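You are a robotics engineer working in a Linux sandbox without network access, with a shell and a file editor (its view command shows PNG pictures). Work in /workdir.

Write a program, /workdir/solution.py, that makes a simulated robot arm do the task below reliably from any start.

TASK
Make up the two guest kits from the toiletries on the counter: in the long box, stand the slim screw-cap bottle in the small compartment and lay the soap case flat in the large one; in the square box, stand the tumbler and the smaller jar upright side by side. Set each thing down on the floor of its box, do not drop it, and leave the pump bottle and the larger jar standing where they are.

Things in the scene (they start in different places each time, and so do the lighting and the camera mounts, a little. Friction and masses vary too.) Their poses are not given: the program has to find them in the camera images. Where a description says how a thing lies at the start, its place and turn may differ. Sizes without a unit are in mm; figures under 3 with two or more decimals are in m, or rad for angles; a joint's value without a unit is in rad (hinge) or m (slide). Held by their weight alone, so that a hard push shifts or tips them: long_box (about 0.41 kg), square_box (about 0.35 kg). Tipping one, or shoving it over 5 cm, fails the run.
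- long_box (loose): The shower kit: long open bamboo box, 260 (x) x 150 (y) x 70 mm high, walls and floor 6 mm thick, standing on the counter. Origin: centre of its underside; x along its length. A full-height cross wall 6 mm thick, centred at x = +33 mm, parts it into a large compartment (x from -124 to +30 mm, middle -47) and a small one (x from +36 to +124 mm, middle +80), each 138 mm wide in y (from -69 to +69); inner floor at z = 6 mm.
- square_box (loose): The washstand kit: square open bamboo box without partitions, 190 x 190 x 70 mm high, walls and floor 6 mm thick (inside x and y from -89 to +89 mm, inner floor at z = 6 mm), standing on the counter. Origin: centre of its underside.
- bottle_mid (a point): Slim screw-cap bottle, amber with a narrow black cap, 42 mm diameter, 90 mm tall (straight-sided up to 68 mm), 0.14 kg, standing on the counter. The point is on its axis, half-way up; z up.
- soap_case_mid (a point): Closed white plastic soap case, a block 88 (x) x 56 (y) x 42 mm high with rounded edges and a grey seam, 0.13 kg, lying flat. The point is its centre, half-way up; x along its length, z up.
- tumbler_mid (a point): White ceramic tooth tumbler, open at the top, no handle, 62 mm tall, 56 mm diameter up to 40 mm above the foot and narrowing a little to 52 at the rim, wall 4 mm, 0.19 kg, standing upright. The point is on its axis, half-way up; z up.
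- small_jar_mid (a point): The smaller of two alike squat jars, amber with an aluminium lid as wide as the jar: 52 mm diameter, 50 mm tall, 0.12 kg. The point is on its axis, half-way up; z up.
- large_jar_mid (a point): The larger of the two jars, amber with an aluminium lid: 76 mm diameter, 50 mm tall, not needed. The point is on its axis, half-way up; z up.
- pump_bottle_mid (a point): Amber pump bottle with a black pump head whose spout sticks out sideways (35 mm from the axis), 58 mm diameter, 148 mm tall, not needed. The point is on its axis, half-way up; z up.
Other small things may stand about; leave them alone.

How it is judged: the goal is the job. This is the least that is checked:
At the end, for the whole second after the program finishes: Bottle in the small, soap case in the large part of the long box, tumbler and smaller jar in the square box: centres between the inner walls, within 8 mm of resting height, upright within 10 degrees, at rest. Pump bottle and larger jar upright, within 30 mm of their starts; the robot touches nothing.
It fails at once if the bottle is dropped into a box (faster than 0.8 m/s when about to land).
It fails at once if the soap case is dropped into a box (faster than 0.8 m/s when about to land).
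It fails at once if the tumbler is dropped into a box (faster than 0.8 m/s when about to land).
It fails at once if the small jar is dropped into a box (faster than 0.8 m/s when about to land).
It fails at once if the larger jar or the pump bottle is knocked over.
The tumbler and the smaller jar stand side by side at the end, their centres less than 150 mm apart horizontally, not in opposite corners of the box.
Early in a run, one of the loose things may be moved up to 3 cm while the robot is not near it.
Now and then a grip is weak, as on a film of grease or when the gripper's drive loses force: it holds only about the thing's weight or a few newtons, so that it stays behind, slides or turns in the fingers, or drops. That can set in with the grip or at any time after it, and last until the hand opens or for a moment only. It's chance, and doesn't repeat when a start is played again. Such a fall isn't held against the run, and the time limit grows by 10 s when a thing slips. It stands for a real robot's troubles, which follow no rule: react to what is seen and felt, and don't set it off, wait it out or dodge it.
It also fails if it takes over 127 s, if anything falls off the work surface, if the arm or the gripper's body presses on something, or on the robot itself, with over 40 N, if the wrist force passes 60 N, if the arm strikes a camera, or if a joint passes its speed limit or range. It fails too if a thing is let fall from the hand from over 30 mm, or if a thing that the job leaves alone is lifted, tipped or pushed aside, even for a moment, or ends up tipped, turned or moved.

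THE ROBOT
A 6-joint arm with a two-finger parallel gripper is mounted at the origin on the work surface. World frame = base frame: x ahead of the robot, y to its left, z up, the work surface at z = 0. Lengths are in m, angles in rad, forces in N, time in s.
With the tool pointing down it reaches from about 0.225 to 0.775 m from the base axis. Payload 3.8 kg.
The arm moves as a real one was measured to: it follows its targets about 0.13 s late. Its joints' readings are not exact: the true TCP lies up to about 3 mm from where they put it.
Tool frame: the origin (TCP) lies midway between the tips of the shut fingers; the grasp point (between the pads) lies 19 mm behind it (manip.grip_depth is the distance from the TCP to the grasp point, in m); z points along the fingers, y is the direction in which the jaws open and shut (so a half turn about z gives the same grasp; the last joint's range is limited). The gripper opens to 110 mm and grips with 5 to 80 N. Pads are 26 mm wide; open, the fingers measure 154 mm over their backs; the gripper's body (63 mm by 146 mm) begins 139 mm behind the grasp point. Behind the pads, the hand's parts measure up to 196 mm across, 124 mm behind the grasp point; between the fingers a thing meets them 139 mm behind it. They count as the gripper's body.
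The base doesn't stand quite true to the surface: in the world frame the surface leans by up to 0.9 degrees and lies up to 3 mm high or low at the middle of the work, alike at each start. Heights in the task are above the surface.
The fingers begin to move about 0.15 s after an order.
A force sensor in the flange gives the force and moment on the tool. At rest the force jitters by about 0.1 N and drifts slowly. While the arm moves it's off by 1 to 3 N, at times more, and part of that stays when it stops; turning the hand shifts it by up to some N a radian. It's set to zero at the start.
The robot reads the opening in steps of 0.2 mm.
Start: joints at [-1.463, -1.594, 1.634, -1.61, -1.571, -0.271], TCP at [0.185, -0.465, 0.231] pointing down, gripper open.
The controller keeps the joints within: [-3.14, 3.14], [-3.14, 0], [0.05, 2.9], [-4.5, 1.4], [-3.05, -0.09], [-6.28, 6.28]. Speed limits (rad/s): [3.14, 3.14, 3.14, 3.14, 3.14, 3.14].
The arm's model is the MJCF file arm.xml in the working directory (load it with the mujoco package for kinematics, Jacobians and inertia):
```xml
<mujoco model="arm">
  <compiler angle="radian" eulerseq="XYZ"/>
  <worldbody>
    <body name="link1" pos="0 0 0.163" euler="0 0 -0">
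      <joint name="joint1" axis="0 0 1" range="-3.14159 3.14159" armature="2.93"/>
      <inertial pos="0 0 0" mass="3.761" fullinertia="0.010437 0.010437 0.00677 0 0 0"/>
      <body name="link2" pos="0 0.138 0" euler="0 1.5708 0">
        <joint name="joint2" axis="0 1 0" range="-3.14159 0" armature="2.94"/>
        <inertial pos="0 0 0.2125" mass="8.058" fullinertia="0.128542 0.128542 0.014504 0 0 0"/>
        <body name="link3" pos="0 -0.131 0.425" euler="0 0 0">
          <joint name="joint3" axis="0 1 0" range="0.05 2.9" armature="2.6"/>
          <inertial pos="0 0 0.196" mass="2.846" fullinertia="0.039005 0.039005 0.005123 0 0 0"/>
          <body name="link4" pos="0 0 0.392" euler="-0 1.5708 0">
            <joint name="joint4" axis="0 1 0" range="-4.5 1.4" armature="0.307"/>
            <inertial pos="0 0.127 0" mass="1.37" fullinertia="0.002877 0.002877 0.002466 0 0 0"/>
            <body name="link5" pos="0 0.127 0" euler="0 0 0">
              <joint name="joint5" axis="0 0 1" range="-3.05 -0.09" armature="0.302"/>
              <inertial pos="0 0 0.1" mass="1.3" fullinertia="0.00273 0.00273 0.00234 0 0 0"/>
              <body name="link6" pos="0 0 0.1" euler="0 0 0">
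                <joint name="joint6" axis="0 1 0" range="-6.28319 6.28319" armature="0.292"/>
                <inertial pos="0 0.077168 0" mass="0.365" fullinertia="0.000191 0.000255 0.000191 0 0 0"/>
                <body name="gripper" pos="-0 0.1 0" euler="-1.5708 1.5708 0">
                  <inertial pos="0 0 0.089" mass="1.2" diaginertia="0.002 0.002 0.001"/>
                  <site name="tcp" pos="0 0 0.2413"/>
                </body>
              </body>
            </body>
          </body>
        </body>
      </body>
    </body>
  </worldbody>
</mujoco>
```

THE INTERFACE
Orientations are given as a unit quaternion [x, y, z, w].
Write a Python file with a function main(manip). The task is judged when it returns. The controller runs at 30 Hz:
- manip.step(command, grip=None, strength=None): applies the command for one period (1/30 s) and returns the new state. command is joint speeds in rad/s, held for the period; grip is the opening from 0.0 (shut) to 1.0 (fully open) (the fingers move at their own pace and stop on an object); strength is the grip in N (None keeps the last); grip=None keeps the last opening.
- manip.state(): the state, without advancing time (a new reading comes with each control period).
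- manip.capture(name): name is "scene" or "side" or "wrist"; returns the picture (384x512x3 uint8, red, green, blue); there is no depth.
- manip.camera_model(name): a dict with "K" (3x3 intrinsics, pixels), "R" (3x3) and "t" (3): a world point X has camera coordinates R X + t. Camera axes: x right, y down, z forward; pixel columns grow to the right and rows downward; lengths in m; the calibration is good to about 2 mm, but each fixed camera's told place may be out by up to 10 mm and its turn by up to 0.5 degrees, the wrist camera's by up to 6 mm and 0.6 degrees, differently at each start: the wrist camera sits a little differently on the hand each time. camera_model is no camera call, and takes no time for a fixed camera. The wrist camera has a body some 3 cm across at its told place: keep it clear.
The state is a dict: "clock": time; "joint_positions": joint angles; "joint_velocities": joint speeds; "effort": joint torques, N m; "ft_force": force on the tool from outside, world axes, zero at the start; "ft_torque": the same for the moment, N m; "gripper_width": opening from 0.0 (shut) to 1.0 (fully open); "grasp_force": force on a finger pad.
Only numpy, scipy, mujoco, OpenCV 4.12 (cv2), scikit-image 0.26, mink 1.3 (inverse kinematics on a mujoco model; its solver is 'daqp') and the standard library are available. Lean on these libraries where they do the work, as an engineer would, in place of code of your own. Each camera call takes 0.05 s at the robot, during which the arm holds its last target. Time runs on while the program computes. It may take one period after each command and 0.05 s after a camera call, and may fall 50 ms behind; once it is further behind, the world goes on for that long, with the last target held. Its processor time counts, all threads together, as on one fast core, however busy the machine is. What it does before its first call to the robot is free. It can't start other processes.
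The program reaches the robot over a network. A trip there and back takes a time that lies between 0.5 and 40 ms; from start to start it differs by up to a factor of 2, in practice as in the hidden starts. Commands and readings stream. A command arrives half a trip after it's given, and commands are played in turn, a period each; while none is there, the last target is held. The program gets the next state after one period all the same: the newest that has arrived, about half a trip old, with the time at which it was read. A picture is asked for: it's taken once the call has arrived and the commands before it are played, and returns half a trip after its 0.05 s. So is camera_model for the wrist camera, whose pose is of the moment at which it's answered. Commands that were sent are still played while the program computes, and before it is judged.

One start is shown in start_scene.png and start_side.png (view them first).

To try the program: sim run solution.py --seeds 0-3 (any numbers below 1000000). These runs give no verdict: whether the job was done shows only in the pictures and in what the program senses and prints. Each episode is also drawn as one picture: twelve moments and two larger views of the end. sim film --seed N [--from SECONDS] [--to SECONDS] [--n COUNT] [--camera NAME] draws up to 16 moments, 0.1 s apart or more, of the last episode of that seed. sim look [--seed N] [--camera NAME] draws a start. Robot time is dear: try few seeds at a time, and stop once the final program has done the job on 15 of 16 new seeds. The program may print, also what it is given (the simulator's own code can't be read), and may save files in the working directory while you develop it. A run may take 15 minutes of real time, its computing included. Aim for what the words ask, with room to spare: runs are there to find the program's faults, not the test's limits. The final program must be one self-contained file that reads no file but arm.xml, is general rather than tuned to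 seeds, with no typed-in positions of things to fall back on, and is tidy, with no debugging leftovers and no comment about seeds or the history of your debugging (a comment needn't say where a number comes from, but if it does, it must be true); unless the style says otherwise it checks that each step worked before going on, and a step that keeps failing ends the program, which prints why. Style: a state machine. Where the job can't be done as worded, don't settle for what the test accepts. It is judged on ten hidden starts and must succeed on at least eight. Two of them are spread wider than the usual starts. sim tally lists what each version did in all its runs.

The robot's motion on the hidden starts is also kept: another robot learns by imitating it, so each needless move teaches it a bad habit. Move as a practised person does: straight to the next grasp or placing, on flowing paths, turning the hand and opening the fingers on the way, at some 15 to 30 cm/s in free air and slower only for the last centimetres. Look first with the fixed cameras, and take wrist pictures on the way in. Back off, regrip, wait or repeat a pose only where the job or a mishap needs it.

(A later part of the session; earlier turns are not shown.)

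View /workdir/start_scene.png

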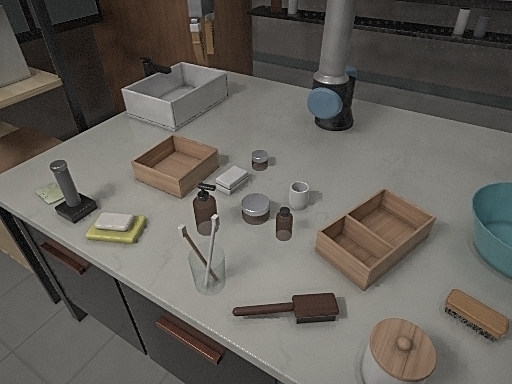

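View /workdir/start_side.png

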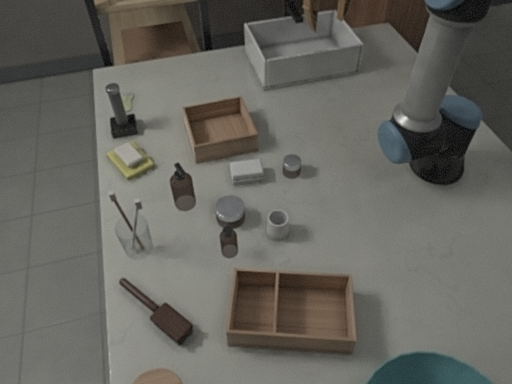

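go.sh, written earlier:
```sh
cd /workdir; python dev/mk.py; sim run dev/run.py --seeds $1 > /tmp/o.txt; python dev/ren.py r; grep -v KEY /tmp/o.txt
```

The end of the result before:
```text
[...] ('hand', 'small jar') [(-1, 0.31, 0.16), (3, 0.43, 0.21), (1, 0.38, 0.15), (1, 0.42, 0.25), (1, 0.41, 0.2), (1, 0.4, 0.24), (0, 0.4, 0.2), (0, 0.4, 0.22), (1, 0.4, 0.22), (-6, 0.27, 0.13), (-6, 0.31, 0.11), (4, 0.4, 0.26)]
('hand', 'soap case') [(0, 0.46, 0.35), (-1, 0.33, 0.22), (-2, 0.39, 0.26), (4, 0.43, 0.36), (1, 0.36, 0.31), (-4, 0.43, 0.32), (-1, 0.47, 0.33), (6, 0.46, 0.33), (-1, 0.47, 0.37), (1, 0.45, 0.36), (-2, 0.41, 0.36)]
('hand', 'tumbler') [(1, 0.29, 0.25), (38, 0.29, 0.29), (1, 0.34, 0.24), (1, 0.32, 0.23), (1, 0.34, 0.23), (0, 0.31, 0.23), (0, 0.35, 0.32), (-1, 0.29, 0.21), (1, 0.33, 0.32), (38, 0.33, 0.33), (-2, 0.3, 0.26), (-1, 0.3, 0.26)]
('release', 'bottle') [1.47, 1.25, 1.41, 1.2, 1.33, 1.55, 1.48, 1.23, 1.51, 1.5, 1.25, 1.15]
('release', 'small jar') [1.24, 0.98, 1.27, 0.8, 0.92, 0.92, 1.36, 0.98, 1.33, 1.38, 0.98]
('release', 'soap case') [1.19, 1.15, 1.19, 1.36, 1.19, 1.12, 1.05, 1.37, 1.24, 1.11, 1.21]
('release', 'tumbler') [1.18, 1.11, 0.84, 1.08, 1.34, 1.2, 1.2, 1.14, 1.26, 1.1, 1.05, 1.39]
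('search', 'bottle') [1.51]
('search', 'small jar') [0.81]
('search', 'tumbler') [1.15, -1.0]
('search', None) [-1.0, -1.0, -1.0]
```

```bash
cd /workdir; sim run solution.py --seeds 104-107 | tee /tmp/o.txt; cat > dev/ends.py <<'EOF'
import sys,glob,cv2,numpy as np,os
rows=[]
for s in sys.argv[1:]:
    f=max(glob.glob(f'pics/film_*_{s}.png'),key=os.path.getmtime); im=cv2.imread(f)
    a=np.vstack([im[:225,:300],im[450:675,900:]]); r=np.hstack([a,im[675:]]); cv2.putText(r,s,(310,50),0,1,(0,255,255),2); rows.append(r)
cv2.imwrite('/tmp/ends.png',np.vstack(rows))
EOF
python dev/ends.py 104 105 106 107
```

View /tmp/ends.png

```text
seed 104: ran (33.35 s, 1.32 s of it while the program computed)
  peaks (forces smoothed over 0.04 s; joint_speed as a share of its limit): {'wrist_N': 17.97, 'joint_speed': 0.26}
  printed:
    Both kits are made up.
seed 105: ran (34.63 s, 1.28 s of it while the program computed)
  peaks (forces smoothed over 0.04 s; joint_speed as a share of its limit): {'wrist_N': 15.24, 'joint_speed': 0.26}
  printed:
    Both kits are made up.
seed 106: ran (34.91 s, 2.1 s of it while the program computed)
  peaks (forces smoothed over 0.04 s; joint_speed as a share of its limit): {'wrist_N': 15.6, 'joint_speed': 0.44}
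  printed:
    8.6 s, small jar: not seen where it was set down
    Both kits are made up.
seed 107: ran (35.98 s, 1.25 s of it while the program computed)
  peaks (forces smoothed over 0.04 s; joint_speed as a share of its limit): {'wrist_N': 10.65, 'joint_speed': 0.41}
  printed:
    Both kits are made up.
seed 104 drawn, picture: /workdir/pics/film_48_104.png
seed 105 drawn, picture: /workdir/pics/film_48_105.png
seed 106 drawn, picture: /workdir/pics/film_48_106.png
seed 107 drawn, picture: /workdir/pics/film_48_107.png
4 run
```

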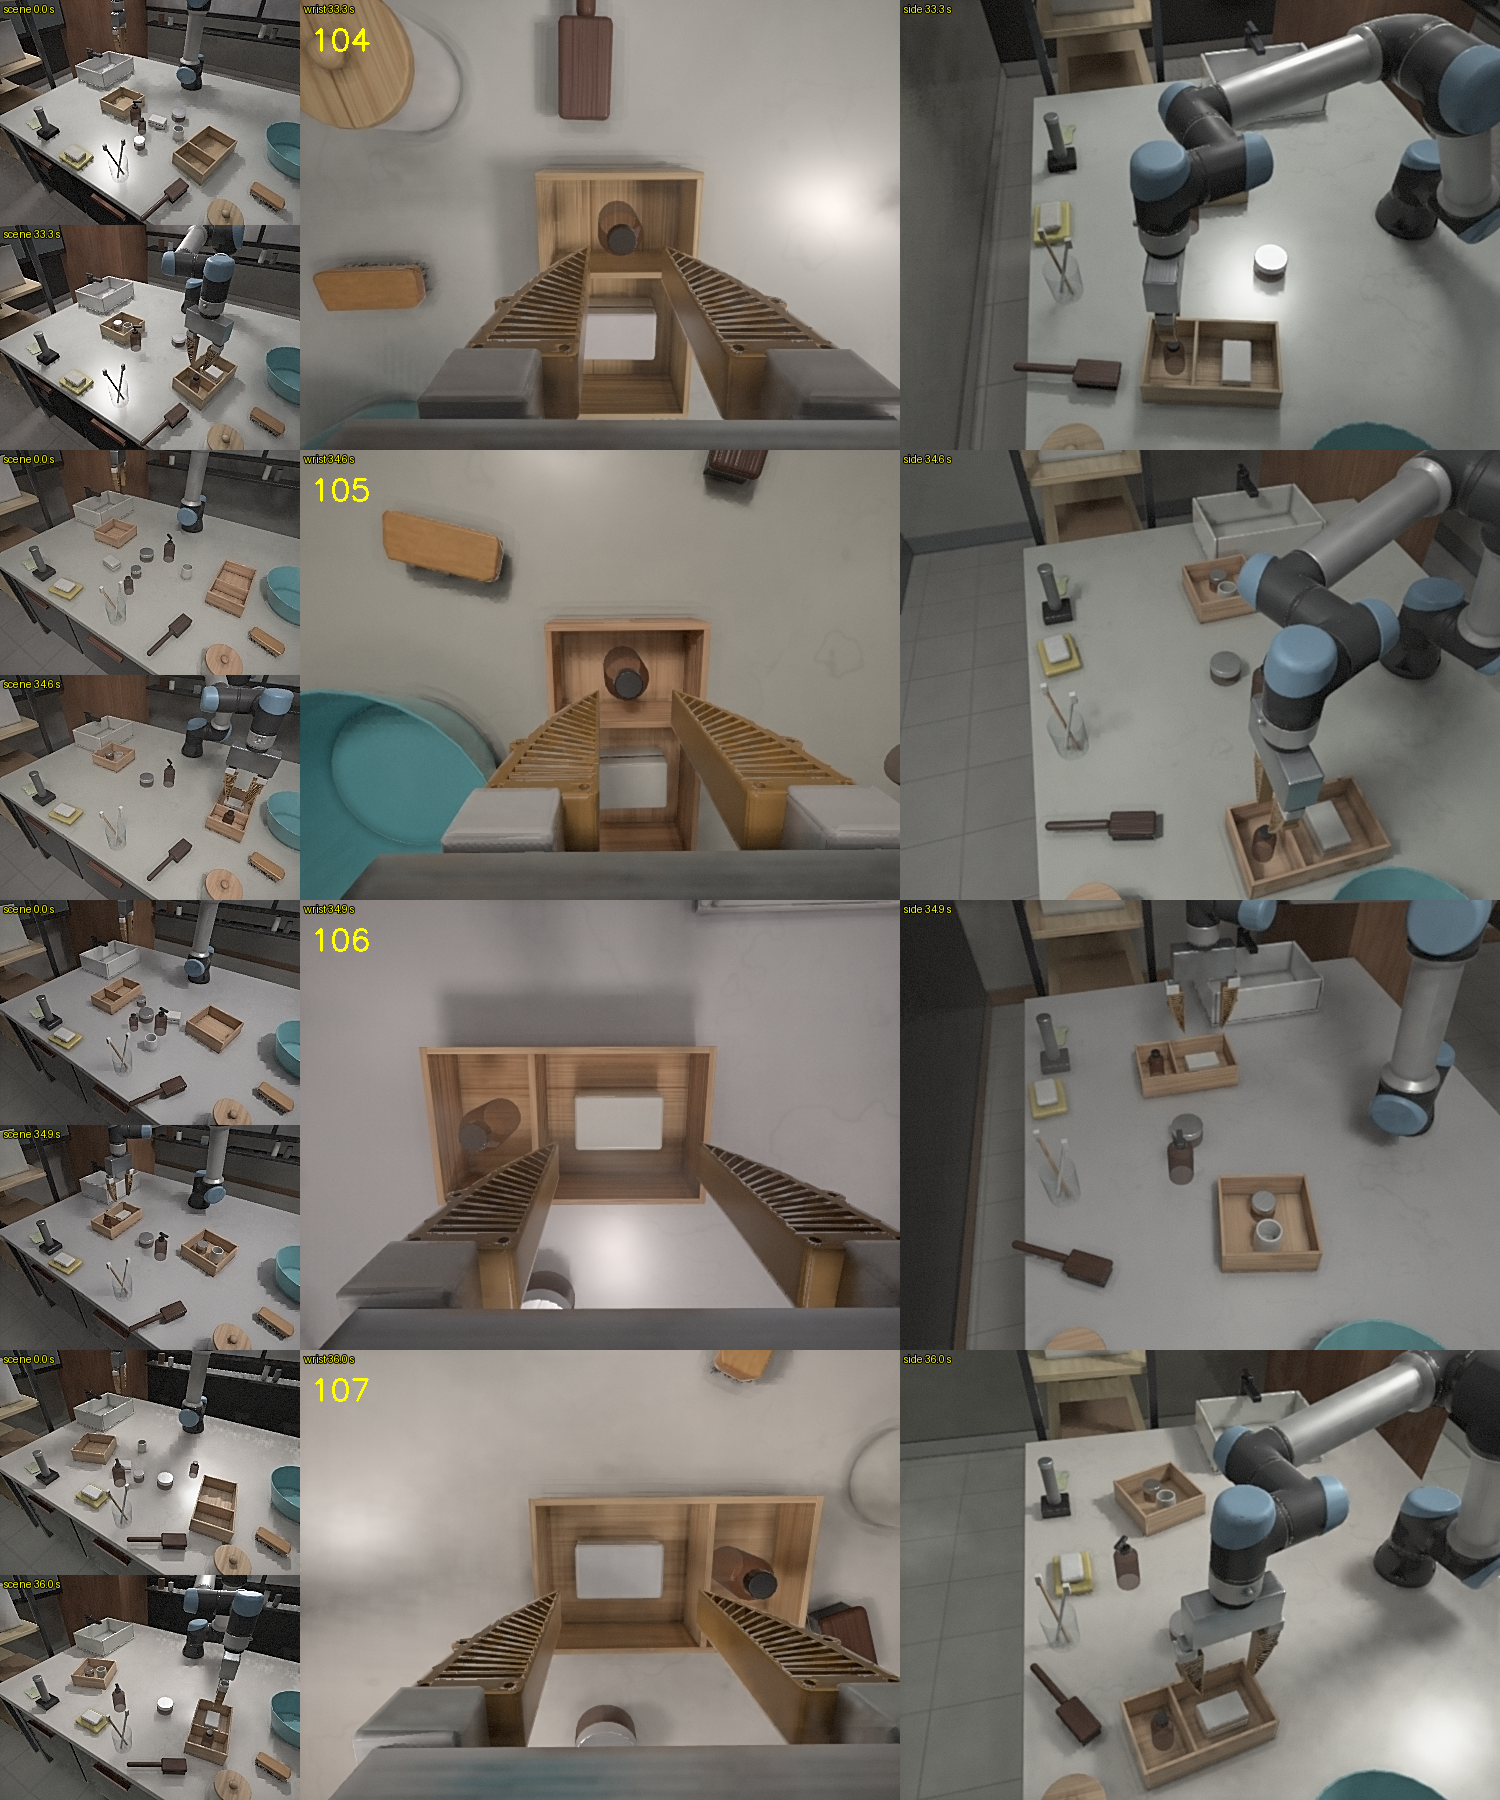

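```bash
cd /workdir; bash dev/go.sh 106-106; cat > /tmp/j.py <<'EOF'
import sys; sys.path.insert(0,'dev')
from t1 import *
ims=[]
for s in (106,5,6,7,1,4):
 for r in load(s)['pics']:
  if r['state']=='release' and r['name']=='small jar':
    W,p=restore(r); n=r['name']; im=draw(W,p,3)[330:900,520:1120]
    sc=finish(W.observe(p,[n],.012)); th=W.things[n]; t=W.template(p,th,W.pose(th)); pts,maps,w,sh=t
    parts=[float(W.score(p,(pts[k],maps[k],w[k],0),np.zeros((1,3)))[0]) for k in (maps<DARKER_MAP,(maps>=DARKER_MAP)&(maps<COLOUR_MAP),maps>=COLOUR_MAP)]
    seen=W.sight(p,th)
    print(s,sc,np.round(parts,2),sh,seen and seen.fit, set(maps[maps>=COLOUR_MAP]-COLOUR_MAP)); ims.append(im)
cv2.imwrite('/tmp/a.png',np.vstack([np.hstack(ims[:3]),np.hstack(ims[3:6])]))
EOF
python /tmp/j.py
```

View /tmp/a.png

```text
seed 106: ran (34.88 s, 2.03 s of it while the program computed)
  peaks (forces smoothed over 0.04 s; joint_speed as a share of its limit): {'wrist_N': 13.94, 'joint_speed': 0.44}
  printed:
    8.6 s, small jar: not seen where it was set down
    FOUND ('small jar', array([0.447, 0.205]), array([0., 0., 1.]), 0.006) 1.12
    Both kits are made up.
seed 106 drawn, picture: /workdir/pics/film_49_106.png
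1 run
106 {'small jar': np.float64(0.5125004646977142)} [ 0.32 -0.02 -0.16] 1.0000000000000002 0.3856934870428964 {np.int64(2), np.int64(7)}
5 {'small jar': np.float64(0.8015750218818417)} [ 0.34  0.08 -0.02] 1.0000000000000002 0.47376044452713234 {np.int64(2), np.int64(7)}
6 {'small jar': np.float64(0.9158333572696344)} [ 0.34  0.14 -0.13] 1.0000000000000002 0.584845022841934 {np.int64(2), np.int64(7)}
7 {'small jar': np.float64(0.915305390551084)} [ 0.36  0.11 -0.17] 1.0000000000000002 0.638297896996001 {np.int64(2), np.int64(7)}
1 {'small jar': np.float64(0.9814120372254758)} [ 0.34  0.16 -0.09] 1.0000000000000002 0.6122330717813138 {np.int64(2), np.int64(7)}
4 {'small jar': np.float64(1.272793690438876)} [0.37 0.1  0.35] 1.0000000000000002 0.5551304059148113 {np.int64(2), np.int64(7)}
```

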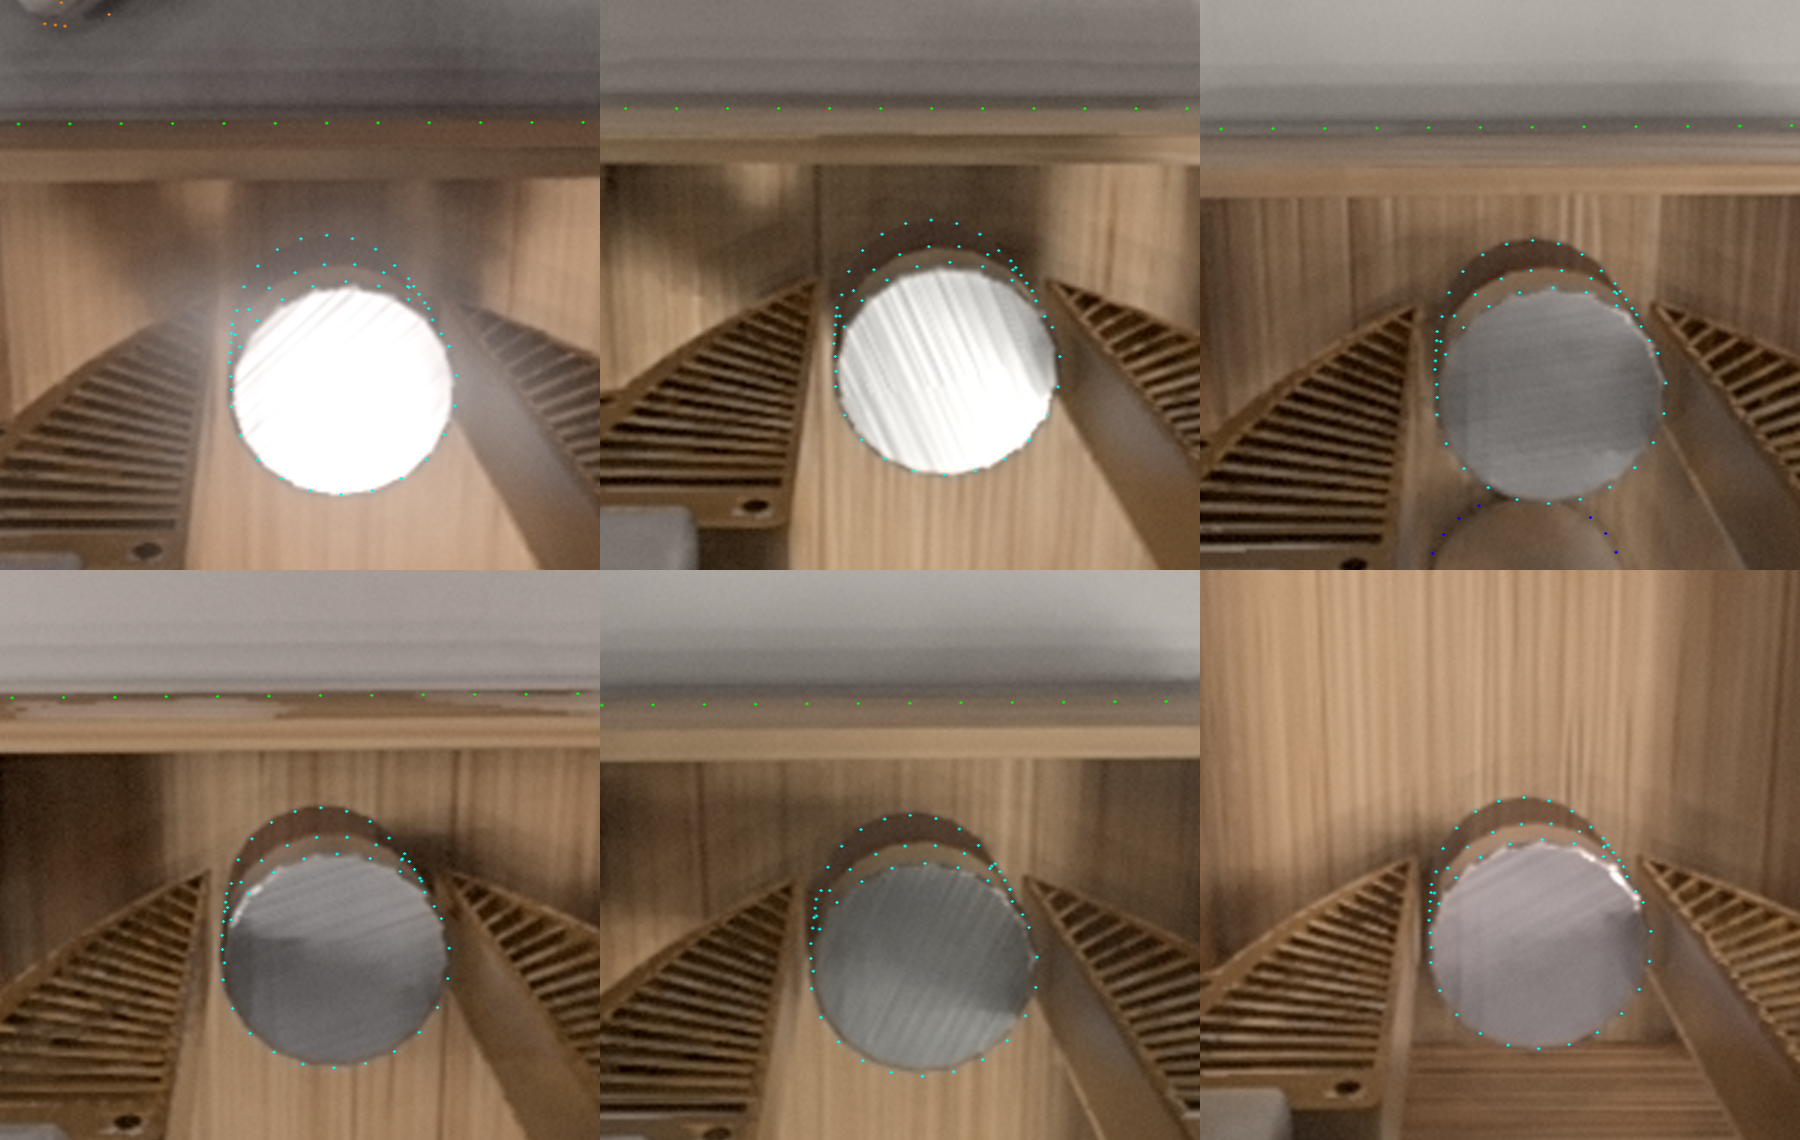

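```bash
cd /workdir; cat > /tmp/neg.py <<'EOF'
import sys; sys.path.insert(0,'dev')
from t1 import *
from collections import defaultdict
A=defaultdict(list)
for s in (0,1,4,5,6,7,8,9,10,11,100,106):
 for r in load(s)['pics']:
  if r['state']=='release':
    W,p=restore(r); n=r['name']; th=W.things[n]
    if not th.floor: continue
    # paint the thing out with box-floor, then ask again
    eye=W.eye(p); pts=W.outline(th,eye,*W.pose(th))[1]; m=np.zeros(p.image.shape[:2],np.uint8)
    cv2.fillConvexPoly(m,cv2.convexHull(np.int32(eye.project(pts))),1); m=cv2.dilate(m,np.ones((9,9),np.uint8))
    r2=dict(r); r2['image']=cv2.inpaint(r['image'],m,3,cv2.INPAINT_TELEA)
    a=finish(W.observe(p,[n],.012)).get(n,-1); W,p=restore(r2); b=finish(W.observe(p,[n],.012)).get(n,-1)
    A[n].append((round(float(a),2),round(float(b),2)))
for k in A: print(k,'there',[a for a,b in A[k]],'\n   gone',[b for a,b in A[k]])
EOF
python /tmp/neg.py; sed -i 's/np.hypot(eye\[0\], eye\[1\]) > 0.35 \* abs(eye\[2\]):/np.hypot(eye[0], eye[1]) > 0.5 * abs(eye[2]):      # seen from steeper above, glare hides the sides/' solution.py; grep -n "steeper" solution.py; python /tmp/neg.py; python dev/t8.py 0 1 4 5 6 7 8 9 10 11 100 106 | grep approach; python /tmp/sv.py
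```

```text
small jar there [1.24, 0.98, 1.27, 0.8, 0.92, 0.92, 1.36, 0.98, 1.33, 1.38, 0.98, 0.51] 
   gone [0.0, 0.0, 0.16, 0.0, 0.0, 0.0, 0.3, 0.22, 0.2, 0.0, 0.0, 0.21]
tumbler there [1.18, 1.11, 1.08, 1.34, 1.2, 1.2, 1.14, 1.26, 1.1, 1.05, 1.39, 1.21] 
   gone [0.01, 0.22, 0.0, 0.25, 0.18, 0.29, 0.03, 0.28, 0.0, 0.0, 0.3, 0.22]
bottle there [1.47, 1.25, 1.41, 1.2, 1.33, 1.55, 1.48, 1.23, 1.51, 1.25, 1.15, 1.15] 
   gone [0.0, 0.28, 0.0, 0.0, 0.0, 0.0, 0.09, 0.0, 0.0, 0.0, 0.0, 0.0]
soap case there [1.19, 1.15, 1.19, 1.36, 1.19, 1.12, 1.05, 1.37, 1.24, 1.11, 1.21, 0.95] 
   gone [0.06, 0.06, 0.49, 0.26, 0.37, 0.14, 0.17, 0.35, 0.5, 0.03, 0.24, 0.49]
131:        if np.hypot(eye[0], eye[1]) > 0.5 * abs(eye[2]):      # seen from steeper above, glare hides the sides
small jar there [1.05, 1.11, 1.05, 0.9, 1.08, 1.16, 1.12, 0.78, 1.12, 1.14, 0.82, 0.73] 
   gone [0.16, 0.03, 0.15, 0.05, 0.0, 0.0, 0.22, 0.04, 0.15, 0.1, 0.0, 0.09]
tumbler there [1.2, 1.03, 1.12, 1.25, 1.11, 1.11, 1.12, 1.17, 1.19, 1.13, 1.3, 1.14] 
   gone [0.09, 0.12, 0.0, 0.1, 0.09, 0.2, 0.15, 0.12, 0.05, 0.1, 0.21, 0.1]
bottle there [1.23, 1.18, 1.35, 1.36, 1.23, 1.31, 1.24, 1.18, 1.4, 1.34, 1.28, 1.12] 
   gone [0.0, 0.25, 0.0, 0.0, 0.06, 0.11, 0.22, 0.0, 0.0, 0.0, 0.0, 0.2]
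soap case there [1.19, 1.15, 1.19, 1.36, 1.19, 1.12, 1.05, 1.37, 1.24, 1.11, 1.21, 0.95] 
   gone [0.06, 0.06, 0.49, 0.26, 0.37, 0.14, 0.17, 0.35, 0.5, 0.03, 0.24, 0.49]
('approach', 'bottle') [1.45, 1.4, 1.55, 1.55, 1.52, 1.52, 1.51, 1.56, 1.49, 1.51, 1.41, 1.42]
('approach', 'small jar') [1.09, 1.1, 1.04, 1.07, 0.85, 0.85, 0.96, 0.86, 0.98, 1.03, 0.96, 0.94, 0.98]
('approach', 'soap case') [1.22, 0.77, 1.05, 1.01, 1.38, 1.02, 1.15, 1.0, 1.27, 1.09, 1.05, 1.33, 1.41]
('approach', 'tumbler') [1.16, 1.17, 1.1, 1.14, 1.13, 1.17, 1.23, 1.2, 1.18, 1.28, 1.22, 1.12, 1.0, 1.19]
[(1.02, 523, -18), (1.06, 690, 18), (1.04, 658, -150), (1.06, 603, -154), (1.1, 692, -2), (0.99, 573, -136), (1.03, 632, 150), (1.05, 509, -153), (0.95, 621, 96), (1.07, 600, -8), (1.05, 533, 160), (0.96, 435, -26), (1.04, 504, 171), (1.01, 438, -34), (1.0, 512, 149), (1.07, 534, 16)]
```

```bash
cd /workdir; cat > /tmp/e.py <<'EOF'
import sys; sys.path.insert(0,'/workdir/dev')
from ed import *
rep('''        if scores.get(thing.name, 0) < SEEN:
            return self.lose(thing, "not seen where it was set down")''','''        if scores.get(thing.name, 0) < SEEN - 0.1:      # it was felt there a moment ago
            return self.lose(thing, "not seen where it was set down")''')
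save()
EOF
python /tmp/e.py; cat > /tmp/sv2.py <<'EOF'
import sys; sys.path.insert(0,'dev')
from t1 import *
out=[]
for s in range(16):
    d=pickle.load(open(f'data/s{s}.pkl','rb')); W=World(CP)
    P=[finish(Picture(n,d[n][0],d[n+'_m']).prepare()) for n in('scene','side')]
    sc=W.survey(P); out.append(list(sc.values()))
    if s<3: print([round(float(np.hypot(*(W.eye(P[1]).position[:2]-t.xy))/W.eye(P[1]).position[2]),2) for t in W.things.values()])
print(list(sc)); print(np.min(out,0),np.mean(out,0))
EOF
python /tmp/sv2.py; awk 'length>120{print FNR}' solution.py
```

```text
[0.54, 1.12, 0.89, 0.94, 0.85, 0.81, 0.8, 0.7]
[1.09, 0.42, 0.73, 1.01, 0.79, 0.81, 0.92, 0.9]
[0.59, 1.08, 0.87, 0.9, 0.98, 0.75, 0.73, 0.78]
['long box', 'square box', 'pump bottle', 'large jar', 'bottle', 'small jar', 'tumbler', 'soap case']
[0.821 0.808 1.013 0.66  0.954 0.661 0.359 0.404] [0.903 0.89  1.081 0.735 1.031 0.721 0.443 0.56 ]
```

```bash
cd /workdir; sed -i 's/> 0.5 \* abs(eye\[2\]):      # seen/> 0.45 * abs(eye[2]):     # seen/' solution.py; python /tmp/neg.py | grep there; sim run solution.py --seeds 108-111; python dev/ends.py 108 109 110 111
```

View /tmp/ends.png

```text
small jar there [1.05, 1.11, 1.05, 0.9, 1.08, 1.16, 1.12, 0.78, 1.12, 1.14, 0.82, 0.73] 
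tumbler there [1.2, 1.03, 1.12, 1.25, 1.11, 1.11, 1.12, 1.17, 1.19, 1.13, 1.3, 1.14] 
bottle there [1.23, 1.18, 1.35, 1.36, 1.23, 1.31, 1.24, 1.18, 1.4, 1.34, 1.28, 1.12] 
soap case there [1.19, 1.15, 1.19, 1.36, 1.19, 1.12, 1.05, 1.37, 1.24, 1.11, 1.21, 0.95] 
seed 108: ran (28.56 s, 1.23 s of it while the program computed)
  peaks (forces smoothed over 0.04 s; joint_speed as a share of its limit): {'wrist_N': 18.95, 'joint_speed': 0.23}
  printed:
    25.6 s, soap case: no room for the fingers
    26.0 s, soap case: no room for the fingers
    26.4 s, soap case: no room for the fingers
    26.8 s, soap case: no room for the fingers
    27.2 s, soap case: no room for the fingers
    Giving up. soap case: no room for the fingers, 5 times.
seed 109: ran (35.89 s, 1.38 s of it while the program computed)
  peaks (forces smoothed over 0.04 s; joint_speed as a share of its limit): {'wrist_N': 21.04, 'joint_speed': 0.54}
  printed:
    Both kits are made up.
seed 110: ran (32.22 s, 1.28 s of it while the program computed)
  peaks (forces smoothed over 0.04 s; joint_speed as a share of its limit): {'wrist_N': 11.62, 'joint_speed': 0.38}
  printed:
    Both kits are made up.
seed 111: ran (35.43 s, 1.32 s of it while the program computed)
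  peaks (forces smoothed over 0.04 s; joint_speed as a share of its limit): {'wrist_N': 15.57, 'joint_speed': 0.41}
  printed:
    5.8 s, small jar: the grip went weak
    Both kits are made up.
seed 108 drawn, picture: /workdir/pics/film_53_108.png
seed 109 drawn, picture: /workdir/pics/film_53_109.png
seed 110 drawn, picture: /workdir/pics/film_53_110.png
seed 111 drawn, picture: /workdir/pics/film_53_111.png
4 run
```

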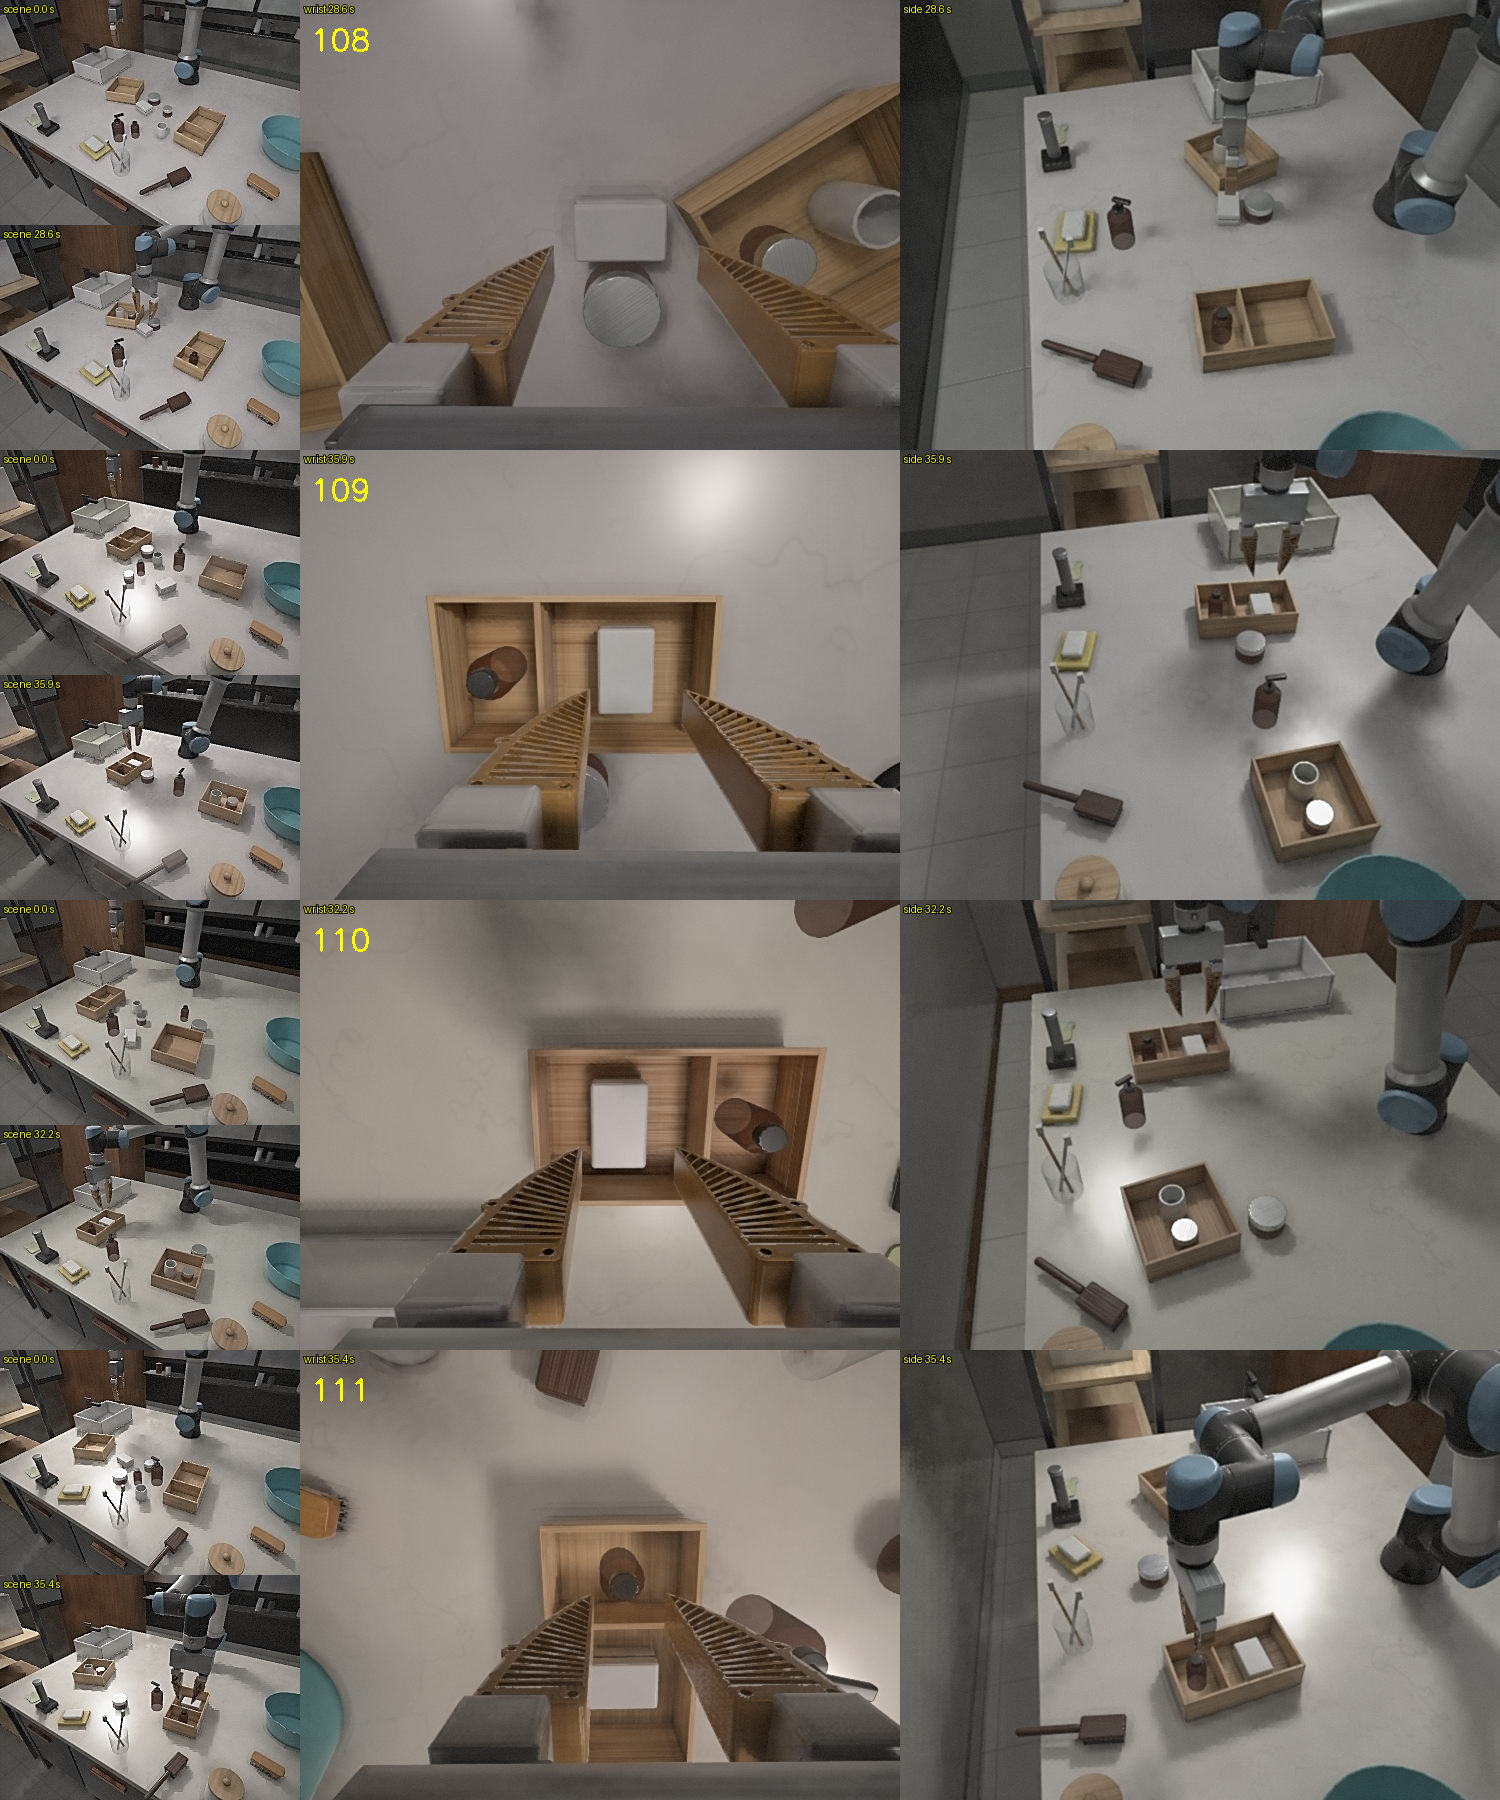

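```bash
cd /workdir; bash dev/go.sh 108-108; for f in t10 t11 t12; do echo "## $f"; cat dev/$f.py; done; cat > /tmp/q.py <<'EOF'
import sys; sys.path.insert(0,'dev')
from t1 import *
import itertools
def gaps(W):
    W.geometry.arrange(W.poses()); N=list(W.things)
    return sorted((round(W.geometry.gap([a],[b],.1)*1e3),a,b) for a,b in itertools.combinations(N,2))
for s in (0,1,4,5,6,7,8,9,10,11,100,106,108):
    P=load(s)['pics']; r=[p for p in P if p['state']=='approach'][0]
    W,_=restore(r); print(s,gaps(W)[:4])
r=P[-1]; W,_=restore(r,True); print(gaps(W)[:6]); 
for k,t in W.things.items(): print(k,t.xy,round(t.yaw,2), P[3]['things'][k].xy)
EOF
python /tmp/q.py
```

```text
seed 108: ran (28.52 s, 1.19 s of it while the program computed)
  peaks (forces smoothed over 0.04 s; joint_speed as a share of its limit): {'wrist_N': 19.7, 'joint_speed': 0.49}
  printed:
    25.6 s, soap case: no room for the fingers
    26.0 s, soap case: no room for the fingers
    26.4 s, soap case: no room for the fingers
    26.8 s, soap case: no room for the fingers
    27.2 s, soap case: no room for the fingers
    Giving up. soap case: no room for the fingers, 5 times.
seed 108 drawn, picture: /workdir/pics/film_54_108.png
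1 run
## t10
from t1 import *
_c=World.choose; log=[]
_s=World.sight
for s in sys.argv[1:]:
    Ps=load(s)['pics']
    for i,r in enumerate(Ps):
        if r['state']=='search' and r['camera']=='wrist':
            W,p=restore(r,True); pics=[p]+[restore(x)[1] for x in Ps[i+1:i+3]]; n=r['name']; t=time.process_time()
            th,sc=W.search(pics,Thing(n,.2,.2),r['hand'][0][:2],.22); dt=time.process_time()-t
            alt=[]
            for tilt,dy in ((th.tilt,0),(th.tilt,np.pi),(th.tilt,np.pi/2),(np.eye(3),0),(rot_y(np.pi),0)):
                a,b,_=finish(W.best_near(pics,replace(th,tilt=tilt,yaw=th.yaw+dy),.02,.002,np.radians([-14,-7,0,7,14]))); f=[x.fit for x in (W.sight(q,a) for q in pics) if x]
                alt.append('%.2f+%.2f'%(b,sum(f)/(len(f)+.5)))
            print(s,n,th.xy,th.rotation[:,2].round(2),'%.2f'%sc,'%.1fs'%dt,alt)
## t11
from t1 import *
rng=np.random.default_rng(1); bad=0; N=150; mins=[]
for k in range(N):
    W=World(CP); pl=Planner(W); sg=rng.choice([-1,1])
    W.put(Thing('long box',rng.uniform(.36,.64),sg*rng.uniform(.2,.4),rng.uniform(-.7,.7))); W.put(Thing('square box',rng.uniform(.36,.66),-sg*rng.uniform(.2,.4),rng.uniform(-1,1)))
    for n in list(SHAPES)[2:]:
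        while 1:
            t=Thing(n,rng.uniform(.35,.74),rng.uniform(-.2,.2),rng.uniform(0,3.14)); o=W.poses(); W.geometry.arrange({**o,n:W.pose(t)})
            if W.geometry.gap([n],list(o),.1)>float(sys.argv[1]) and not any(W.things[b].covers(t.xy,0) for b in BOXES): W.put(t); break
    start=np.array([.185,-.465,.23,1.95,0])
    for _ in range(4):
        g=min((finish(pl.grasp(W.things[n],start)) for n in HOME_BOX if not pl.is_home(n)),key=lambda g:g.cost); p=finish(pl.placing(g,g.pose))
        if min(g.gap,p.gap)<.004 or p.cost>9: print(k,g.thing.name,'w %.0f slack %.0f gap %.1f place gap %.1f cost %.1f r %.2f'%(g.width*1e3,g.slack*1e3,g.gap*1e3,p.gap*1e3,p.cost,np.hypot(*p.pose[:2])))
        W.put(p.thing); start=p.pose
## t12
from t1 import *
tot=0
for s in sys.argv[1:]:
    D=load(s); takes=[e for e in D['ev'] if e[0]=='take']
    for r in D['pics']:
        if r['state']!='approach': continue
        g=[e for e in takes if e[1]>=r['clock']]
        if not g: continue
        g=g[0][2]; W,p=restore(r,True); pl=Planner(W); tot+=1
        for n in W.things:
            if n==g.thing.name: continue
            gap=pl.gap(g.pose,g.opening,[k for k in W.things if k!=n],None,.05)
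            if gap<.035 and r['scores'].get(n,0)<.65: print(s,round(r['clock'],1),g.thing.name,'unseen',n,round(gap*1e3),r['scores'].get(n))
print(tot)
0 [(31, 'bottle', 'small jar'), (34, 'long box', 'soap case'), (41, 'pump bottle', 'tumbler'), (55, 'large jar', 'bottle')]
1 [(29, 'pump bottle', 'small jar'), (33, 'long box', 'tumbler'), (48, 'small jar', 'soap case'), (67, 'bottle', 'tumbler')]
4 [(36, 'pump bottle', 'bottle'), (45, 'large jar', 'small jar'), (48, 'square box', 'large jar'), (50, 'square box', 'small jar')]
5 [(29, 'long box', 'bottle'), (39, 'small jar', 'soap case'), (56, 'long box', 'soap case'), (59, 'bottle', 'soap case')]
6 [(31, 'tumbler', 'soap case'), (32, 'large jar', 'soap case'), (40, 'large jar', 'bottle'), (63, 'pump bottle', 'soap case')]
7 [(49, 'pump bottle', 'small jar'), (52, 'small jar', 'tumbler'), (67, 'pump bottle', 'bottle'), (69, 'bottle', 'soap case')]
8 [(29, 'pump bottle', 'small jar'), (32, 'large jar', 'soap case'), (39, 'bottle', 'tumbler'), (49, 'square box', 'soap case')]
9 [(31, 'long box', 'small jar'), (56, 'square box', 'pump bottle'), (60, 'pump bottle', 'large jar'), (63, 'pump bottle', 'bottle')]
10 [(39, 'pump bottle', 'soap case'), (43, 'bottle', 'small jar'), (52, 'square box', 'tumbler'), (67, 'tumbler', 'soap case')]
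11 [(34, 'soap case', 'small jar'), (35, 'square box', 'large jar'), (47, 'large jar', 'bottle'), (56, 'tumbler', 'small jar')]
100 [(34, 'pump bottle', 'small jar'), (41, 'long box', 'small jar'), (46, 'long box', 'large jar'), (62, 'bottle', 'small jar')]
106 [(37, 'large jar', 'bottle'), (40, 'pump bottle', 'soap case'), (43, 'long box', 'small jar'), (46, 'square box', 'soap case')]
108 [(30, 'pump bottle', 'bottle'), (31, 'large jar', 'soap case'), (33, 'square box', 'soap case'), (43, 'long box', 'tumbler')]
[(11, 'large jar', 'soap case'), (13, 'square box', 'soap case'), (22, 'square box', 'small jar'), (22, 'square box', 'tumbler'), (23, 'long box', 'bottle'), (26, 'small jar', 'tumbler')]
long box [0.48  0.254] 6.18 [0.481 0.254]
square box [ 0.384 -0.277] 0.28 [ 0.383 -0.277]
pump bottle [ 0.718 -0.072] 0.0 [ 0.718 -0.072]
large jar [ 0.369 -0.077] 0.0 [ 0.368 -0.076]
soap case [ 0.443 -0.098] 1.28 [ 0.466 -0.085]
small jar [ 0.373 -0.238] 1.85 [0.435 0.048]
tumbler [ 0.395 -0.314] 1.85 [0.59  0.096]
bottle [0.559 0.245] 3.04 [ 0.663 -0.013]
```

```bash
cd /workdir; cat > dev/t13.py <<'EOF'
from t1 import *
import itertools
rng=np.random.default_rng(2); N=int(sys.argv[2]); bad=0; tight=0; T=[]
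for k in range(N):
    W=World(CP); pl=Planner(W); sg=rng.choice([-1,1])
    W.put(Thing('long box',rng.uniform(.38,.62),sg*rng.uniform(.22,.34),rng.uniform(-.6,.6))); W.put(Thing('square box',rng.uniform(.38,.62),-sg*rng.uniform(.22,.34),rng.uniform(-1,1)))
    def room(t):
        o=W.poses([t.name]); W.geometry.arrange({**o,t.name:W.pose(t)})
        return W.geometry.gap([t.name],list(o),.1) if t.name in BOXES or not any(W.things[b].covers(t.xy,0) for b in BOXES) else -1
    for n in list(SHAPES)[2:]:
        while 1:
            t=Thing(n,rng.uniform(.36,.72),rng.uniform(-.17,.17),rng.uniform(0,3.14))
            if room(t)>float(sys.argv[1]): W.put(t); break
    n=rng.choice(list(SHAPES)); 
    for _ in range(20):
        a=rng.uniform(0,7); t=replace(W.things[n]); d=rng.uniform(.02,.03); t.x+=d*np.cos(a); t.y+=d*np.sin(a)
        if room(t)>.002: W.put(t); break
    start=np.array([.185,-.465,.23,1.95,0])
    for _ in range(4):
        t0=time.process_time(); g=min((finish(pl.grasp(W.things[n],start)) for n in HOME_BOX if not pl.is_home(n)),key=lambda g:g.cost); T.append(time.process_time()-t0); p=finish(pl.placing(g,g.pose))
        if min(g.gap,p.gap)<.004: print(k,g.thing.name,'w %.0f slack %.0f gap %.1f place gap %.1f cost %.1f'%(g.width*1e3,g.slack*1e3,g.gap*1e3,p.gap*1e3,p.cost),g.offset)
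        if min(g.gap,p.gap)<.002: bad+=1; break
        tight+=abs(g.offset[0])>.002
        W.put(p.thing); start=p.pose
print('bad',bad,'of',N,'aside',tight,'ms',np.mean(T)*1e3,np.max(T)*1e3)
EOF
python dev/t13.py 0.03 500 | tail -25
cat > /tmp/e.py <<'EOF'
import sys; sys.path.insert(0,'/workdir/dev')
from ed import *
rep('''    TIGHT = 0.002           # a gap that is refused
''','''    TIGHT = 0.002           # a gap that is refused
    # Ever tighter ways to take a thing: how much higher than usual, the fingers' slack, the extra cost.
    FITS = ((0.0, 0.012, 0.0), (0.0, 0.007, 0.8), (0.008, 0.007, 1.4), (0.012, 0.004, 3.5), (0.018, 0.003, 6.0))
''')
rep('''def make_grasp(self, thing, yaw, pitch, put_pitch, higher, slack):''','''def make_grasp(self, thing, yaw, pitch, put_pitch, aside, higher, slack):''')
rep('''        width = 2 * thing.shape.extent(axes[:, 1] @ rotation)
''','''        pose[:3] += aside * axes[:, 0]
        width = 2 * thing.shape.extent(axes[:, 1] @ rotation)
''')
rep('''            higher = 0.012
''','''            higher = max(higher, 0.012)
''')
rep('''"""Rows of (yaw, pitch, pitch when set down, extra cost)."""''','''"""Rows of (yaw, pitch, pitch when set down, shift along the gripped faces, extra cost)."""''')
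rep('''            return [(yaw, 0.0, 0.0, 0.0) for yaw in yaws]
''','''            shares = (0.0, -0.3, 0.3, -0.6, 0.6) if thing.period else (0.0,)    # flat faces may be gripped off centre
            return [(yaw, 0.0, 0.0, share * thing.shape.extent(rot_z(yaw - thing.yaw)[:, 0]), 4 * abs(share))
                    for share in shares for yaw in yaws]
''')
rep('''ways = [(yaw, 0.0, 0.0, 8.0) for yaw in yaws]''','''ways = [(yaw, 0.0, 0.0, 0.0, 8.0) for yaw in yaws]''')
rep('''side * (lean - np.pi / 2), 3 * abs''','''side * (lean - np.pi / 2), 0.0, 3 * abs''')
rep('''        for yaw, pitch, put_pitch, extra in self.ways_to_grasp(thing, start):
            for higher, slack, price in ((0, 0.012, 0), (0, 0.007, 0.8), (0.008, 0.007, 1.4), (0.012, 0.004, 3.5)):
                grasp = self.make_grasp(thing, yaw, pitch, put_pitch, higher, slack)''','''        for yaw, pitch, put_pitch, aside, extra in self.ways_to_grasp(thing, start):
            for higher, slack, price in self.FITS:
                grasp = self.make_grasp(thing, yaw, pitch, put_pitch, aside, higher, slack)''')
save()
EOF
python /tmp/e.py; python dev/t13.py 0.03 500 | tail -25; cat > /tmp/q.py <<'EOF'
import sys; sys.path.insert(0,'dev')
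from t1 import *
r=load(108)['pics'][-1]; W,_=restore(r,True); pl=Planner(W)
g=finish(pl.grasp(W.things['soap case'],np.r_[r['hand'][0],1.3+1.57,0])); p=finish(pl.placing(g,g.pose)); print(g.width,g.slack,g.offset,g.gap,g.cost,p.gap,p.cost)
EOF
python /tmp/q.py
```

```text
147 soap case w 56 slack 7 gap -7.6 place gap 15.7 cost 1.0 [ 0.    0.   -0.01]
bad 1 of 500 aside 0 ms 11.107968996999933 45.71608699999885
147 soap case w 56 slack 12 gap 3.1 place gap 15.7 cost 1.0 [ 0.013 -0.    -0.01 ]
bad 0 of 500 aside 25 ms 12.166148302000028 43.10080600000177
0.08800000000000001 0.003 [-0.017  0.     0.008] 0.0036445185749539874 14.522700396366108 0.0075901019738300645 3.0521286395679734
```

```bash
cd /workdir; awk 'length>120{print FNR}' solution.py; bash dev/go.sh 108-108; python dev/sp.py 108; sim film --seed 108 --from 24.5 --to 32 --n 12 --camera wrist
```

```text
seed 108: ran (33.11 s, 1.15 s of it while the program computed)
  peaks (forces smoothed over 0.04 s; joint_speed as a share of its limit): {'wrist_N': 18.63, 'joint_speed': 0.5}
  printed:
    Both kits are made up.
seed 108 drawn, picture: /workdir/pics/film_55_108.png
1 run
picture: /workdir/pics/part_2_108.png
```

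View /workdir/pics/part_2_108.png

View /tmp/a.png

```bash
cd /workdir; sim tally | tail -8
```

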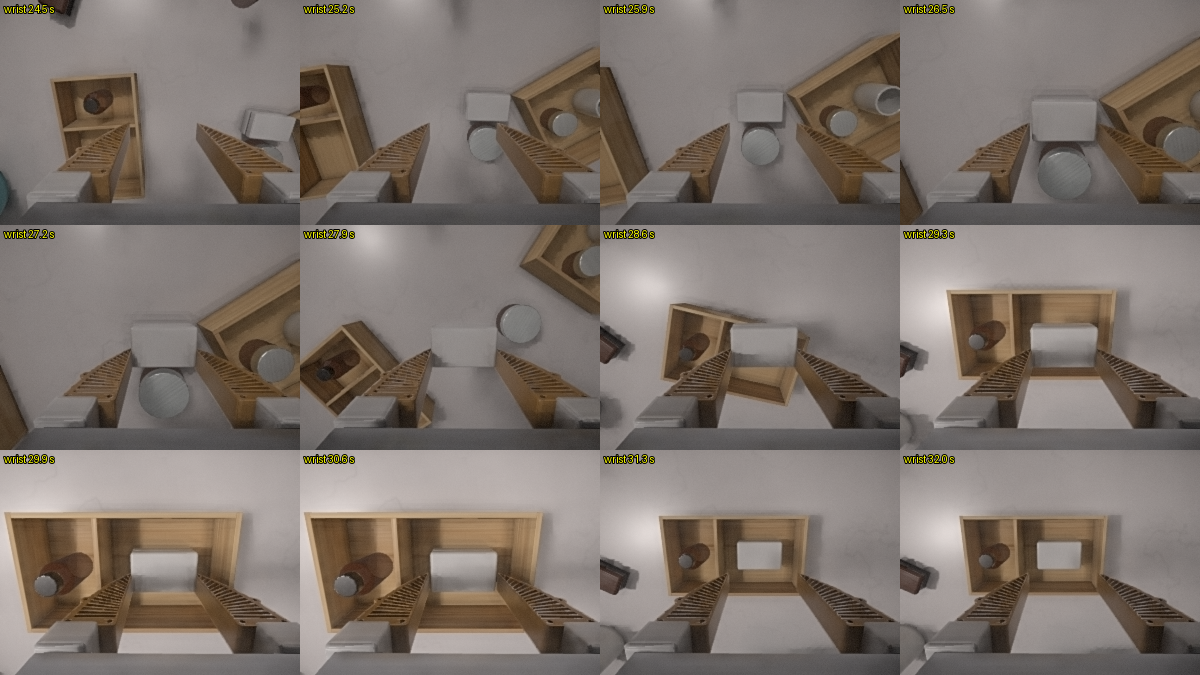

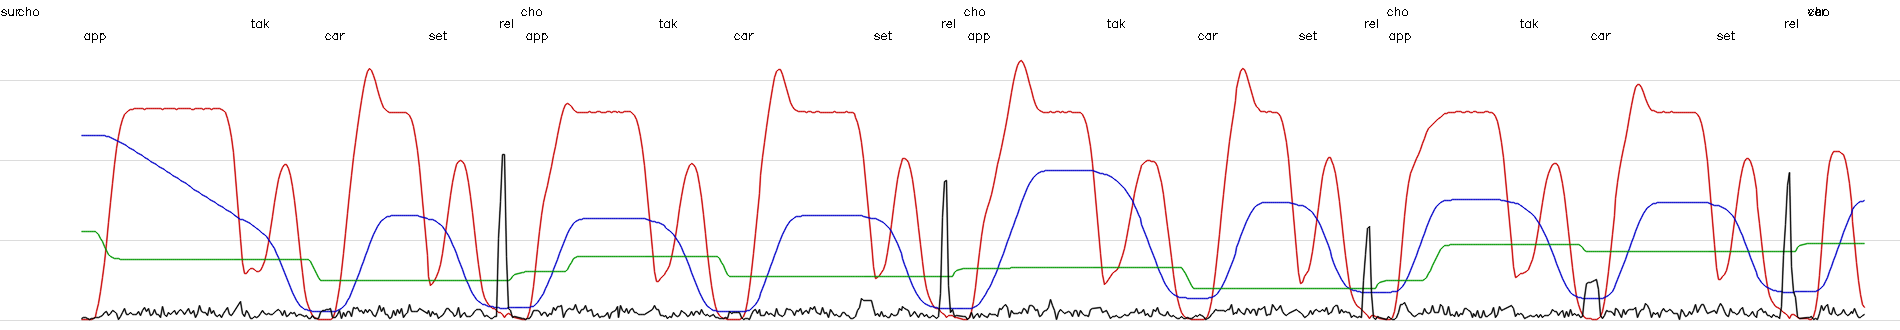

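```text
version 10, solution.py: 4 runs, on seeds 100-103; peak wrist force 17 N, highest fall 0 mm, largest shift of a thing to be left alone 0 mm
version 11, dev/run.py: 1 runs, on seeds 100; peak wrist force 20 N, highest fall 0 mm, largest shift of a thing to be left alone 0 mm
version 12, solution.py: 4 runs, on seeds 104-107; peak wrist force 18 N, highest fall 0 mm, largest shift of a thing to be left alone 0 mm
version 13, dev/run.py: 1 runs, on seeds 106; peak wrist force 14 N, highest fall 0 mm, largest shift of a thing to be left alone 0 mm
version 14, solution.py: 4 runs, on seeds 108-111; peak wrist force 21 N, highest fall 0 mm, largest shift of a thing to be left alone 0 mm
version 15, dev/run.py: 1 runs, on seeds 108; peak wrist force 20 N, highest fall 0 mm, largest shift of a thing to be left alone 0 mm
version 16, dev/run.py: 1 runs, on seeds 108; peak wrist force 19 N, highest fall 0 mm, largest shift of a thing to be left alone 0 mm
The program as it stands hasn't run.
```

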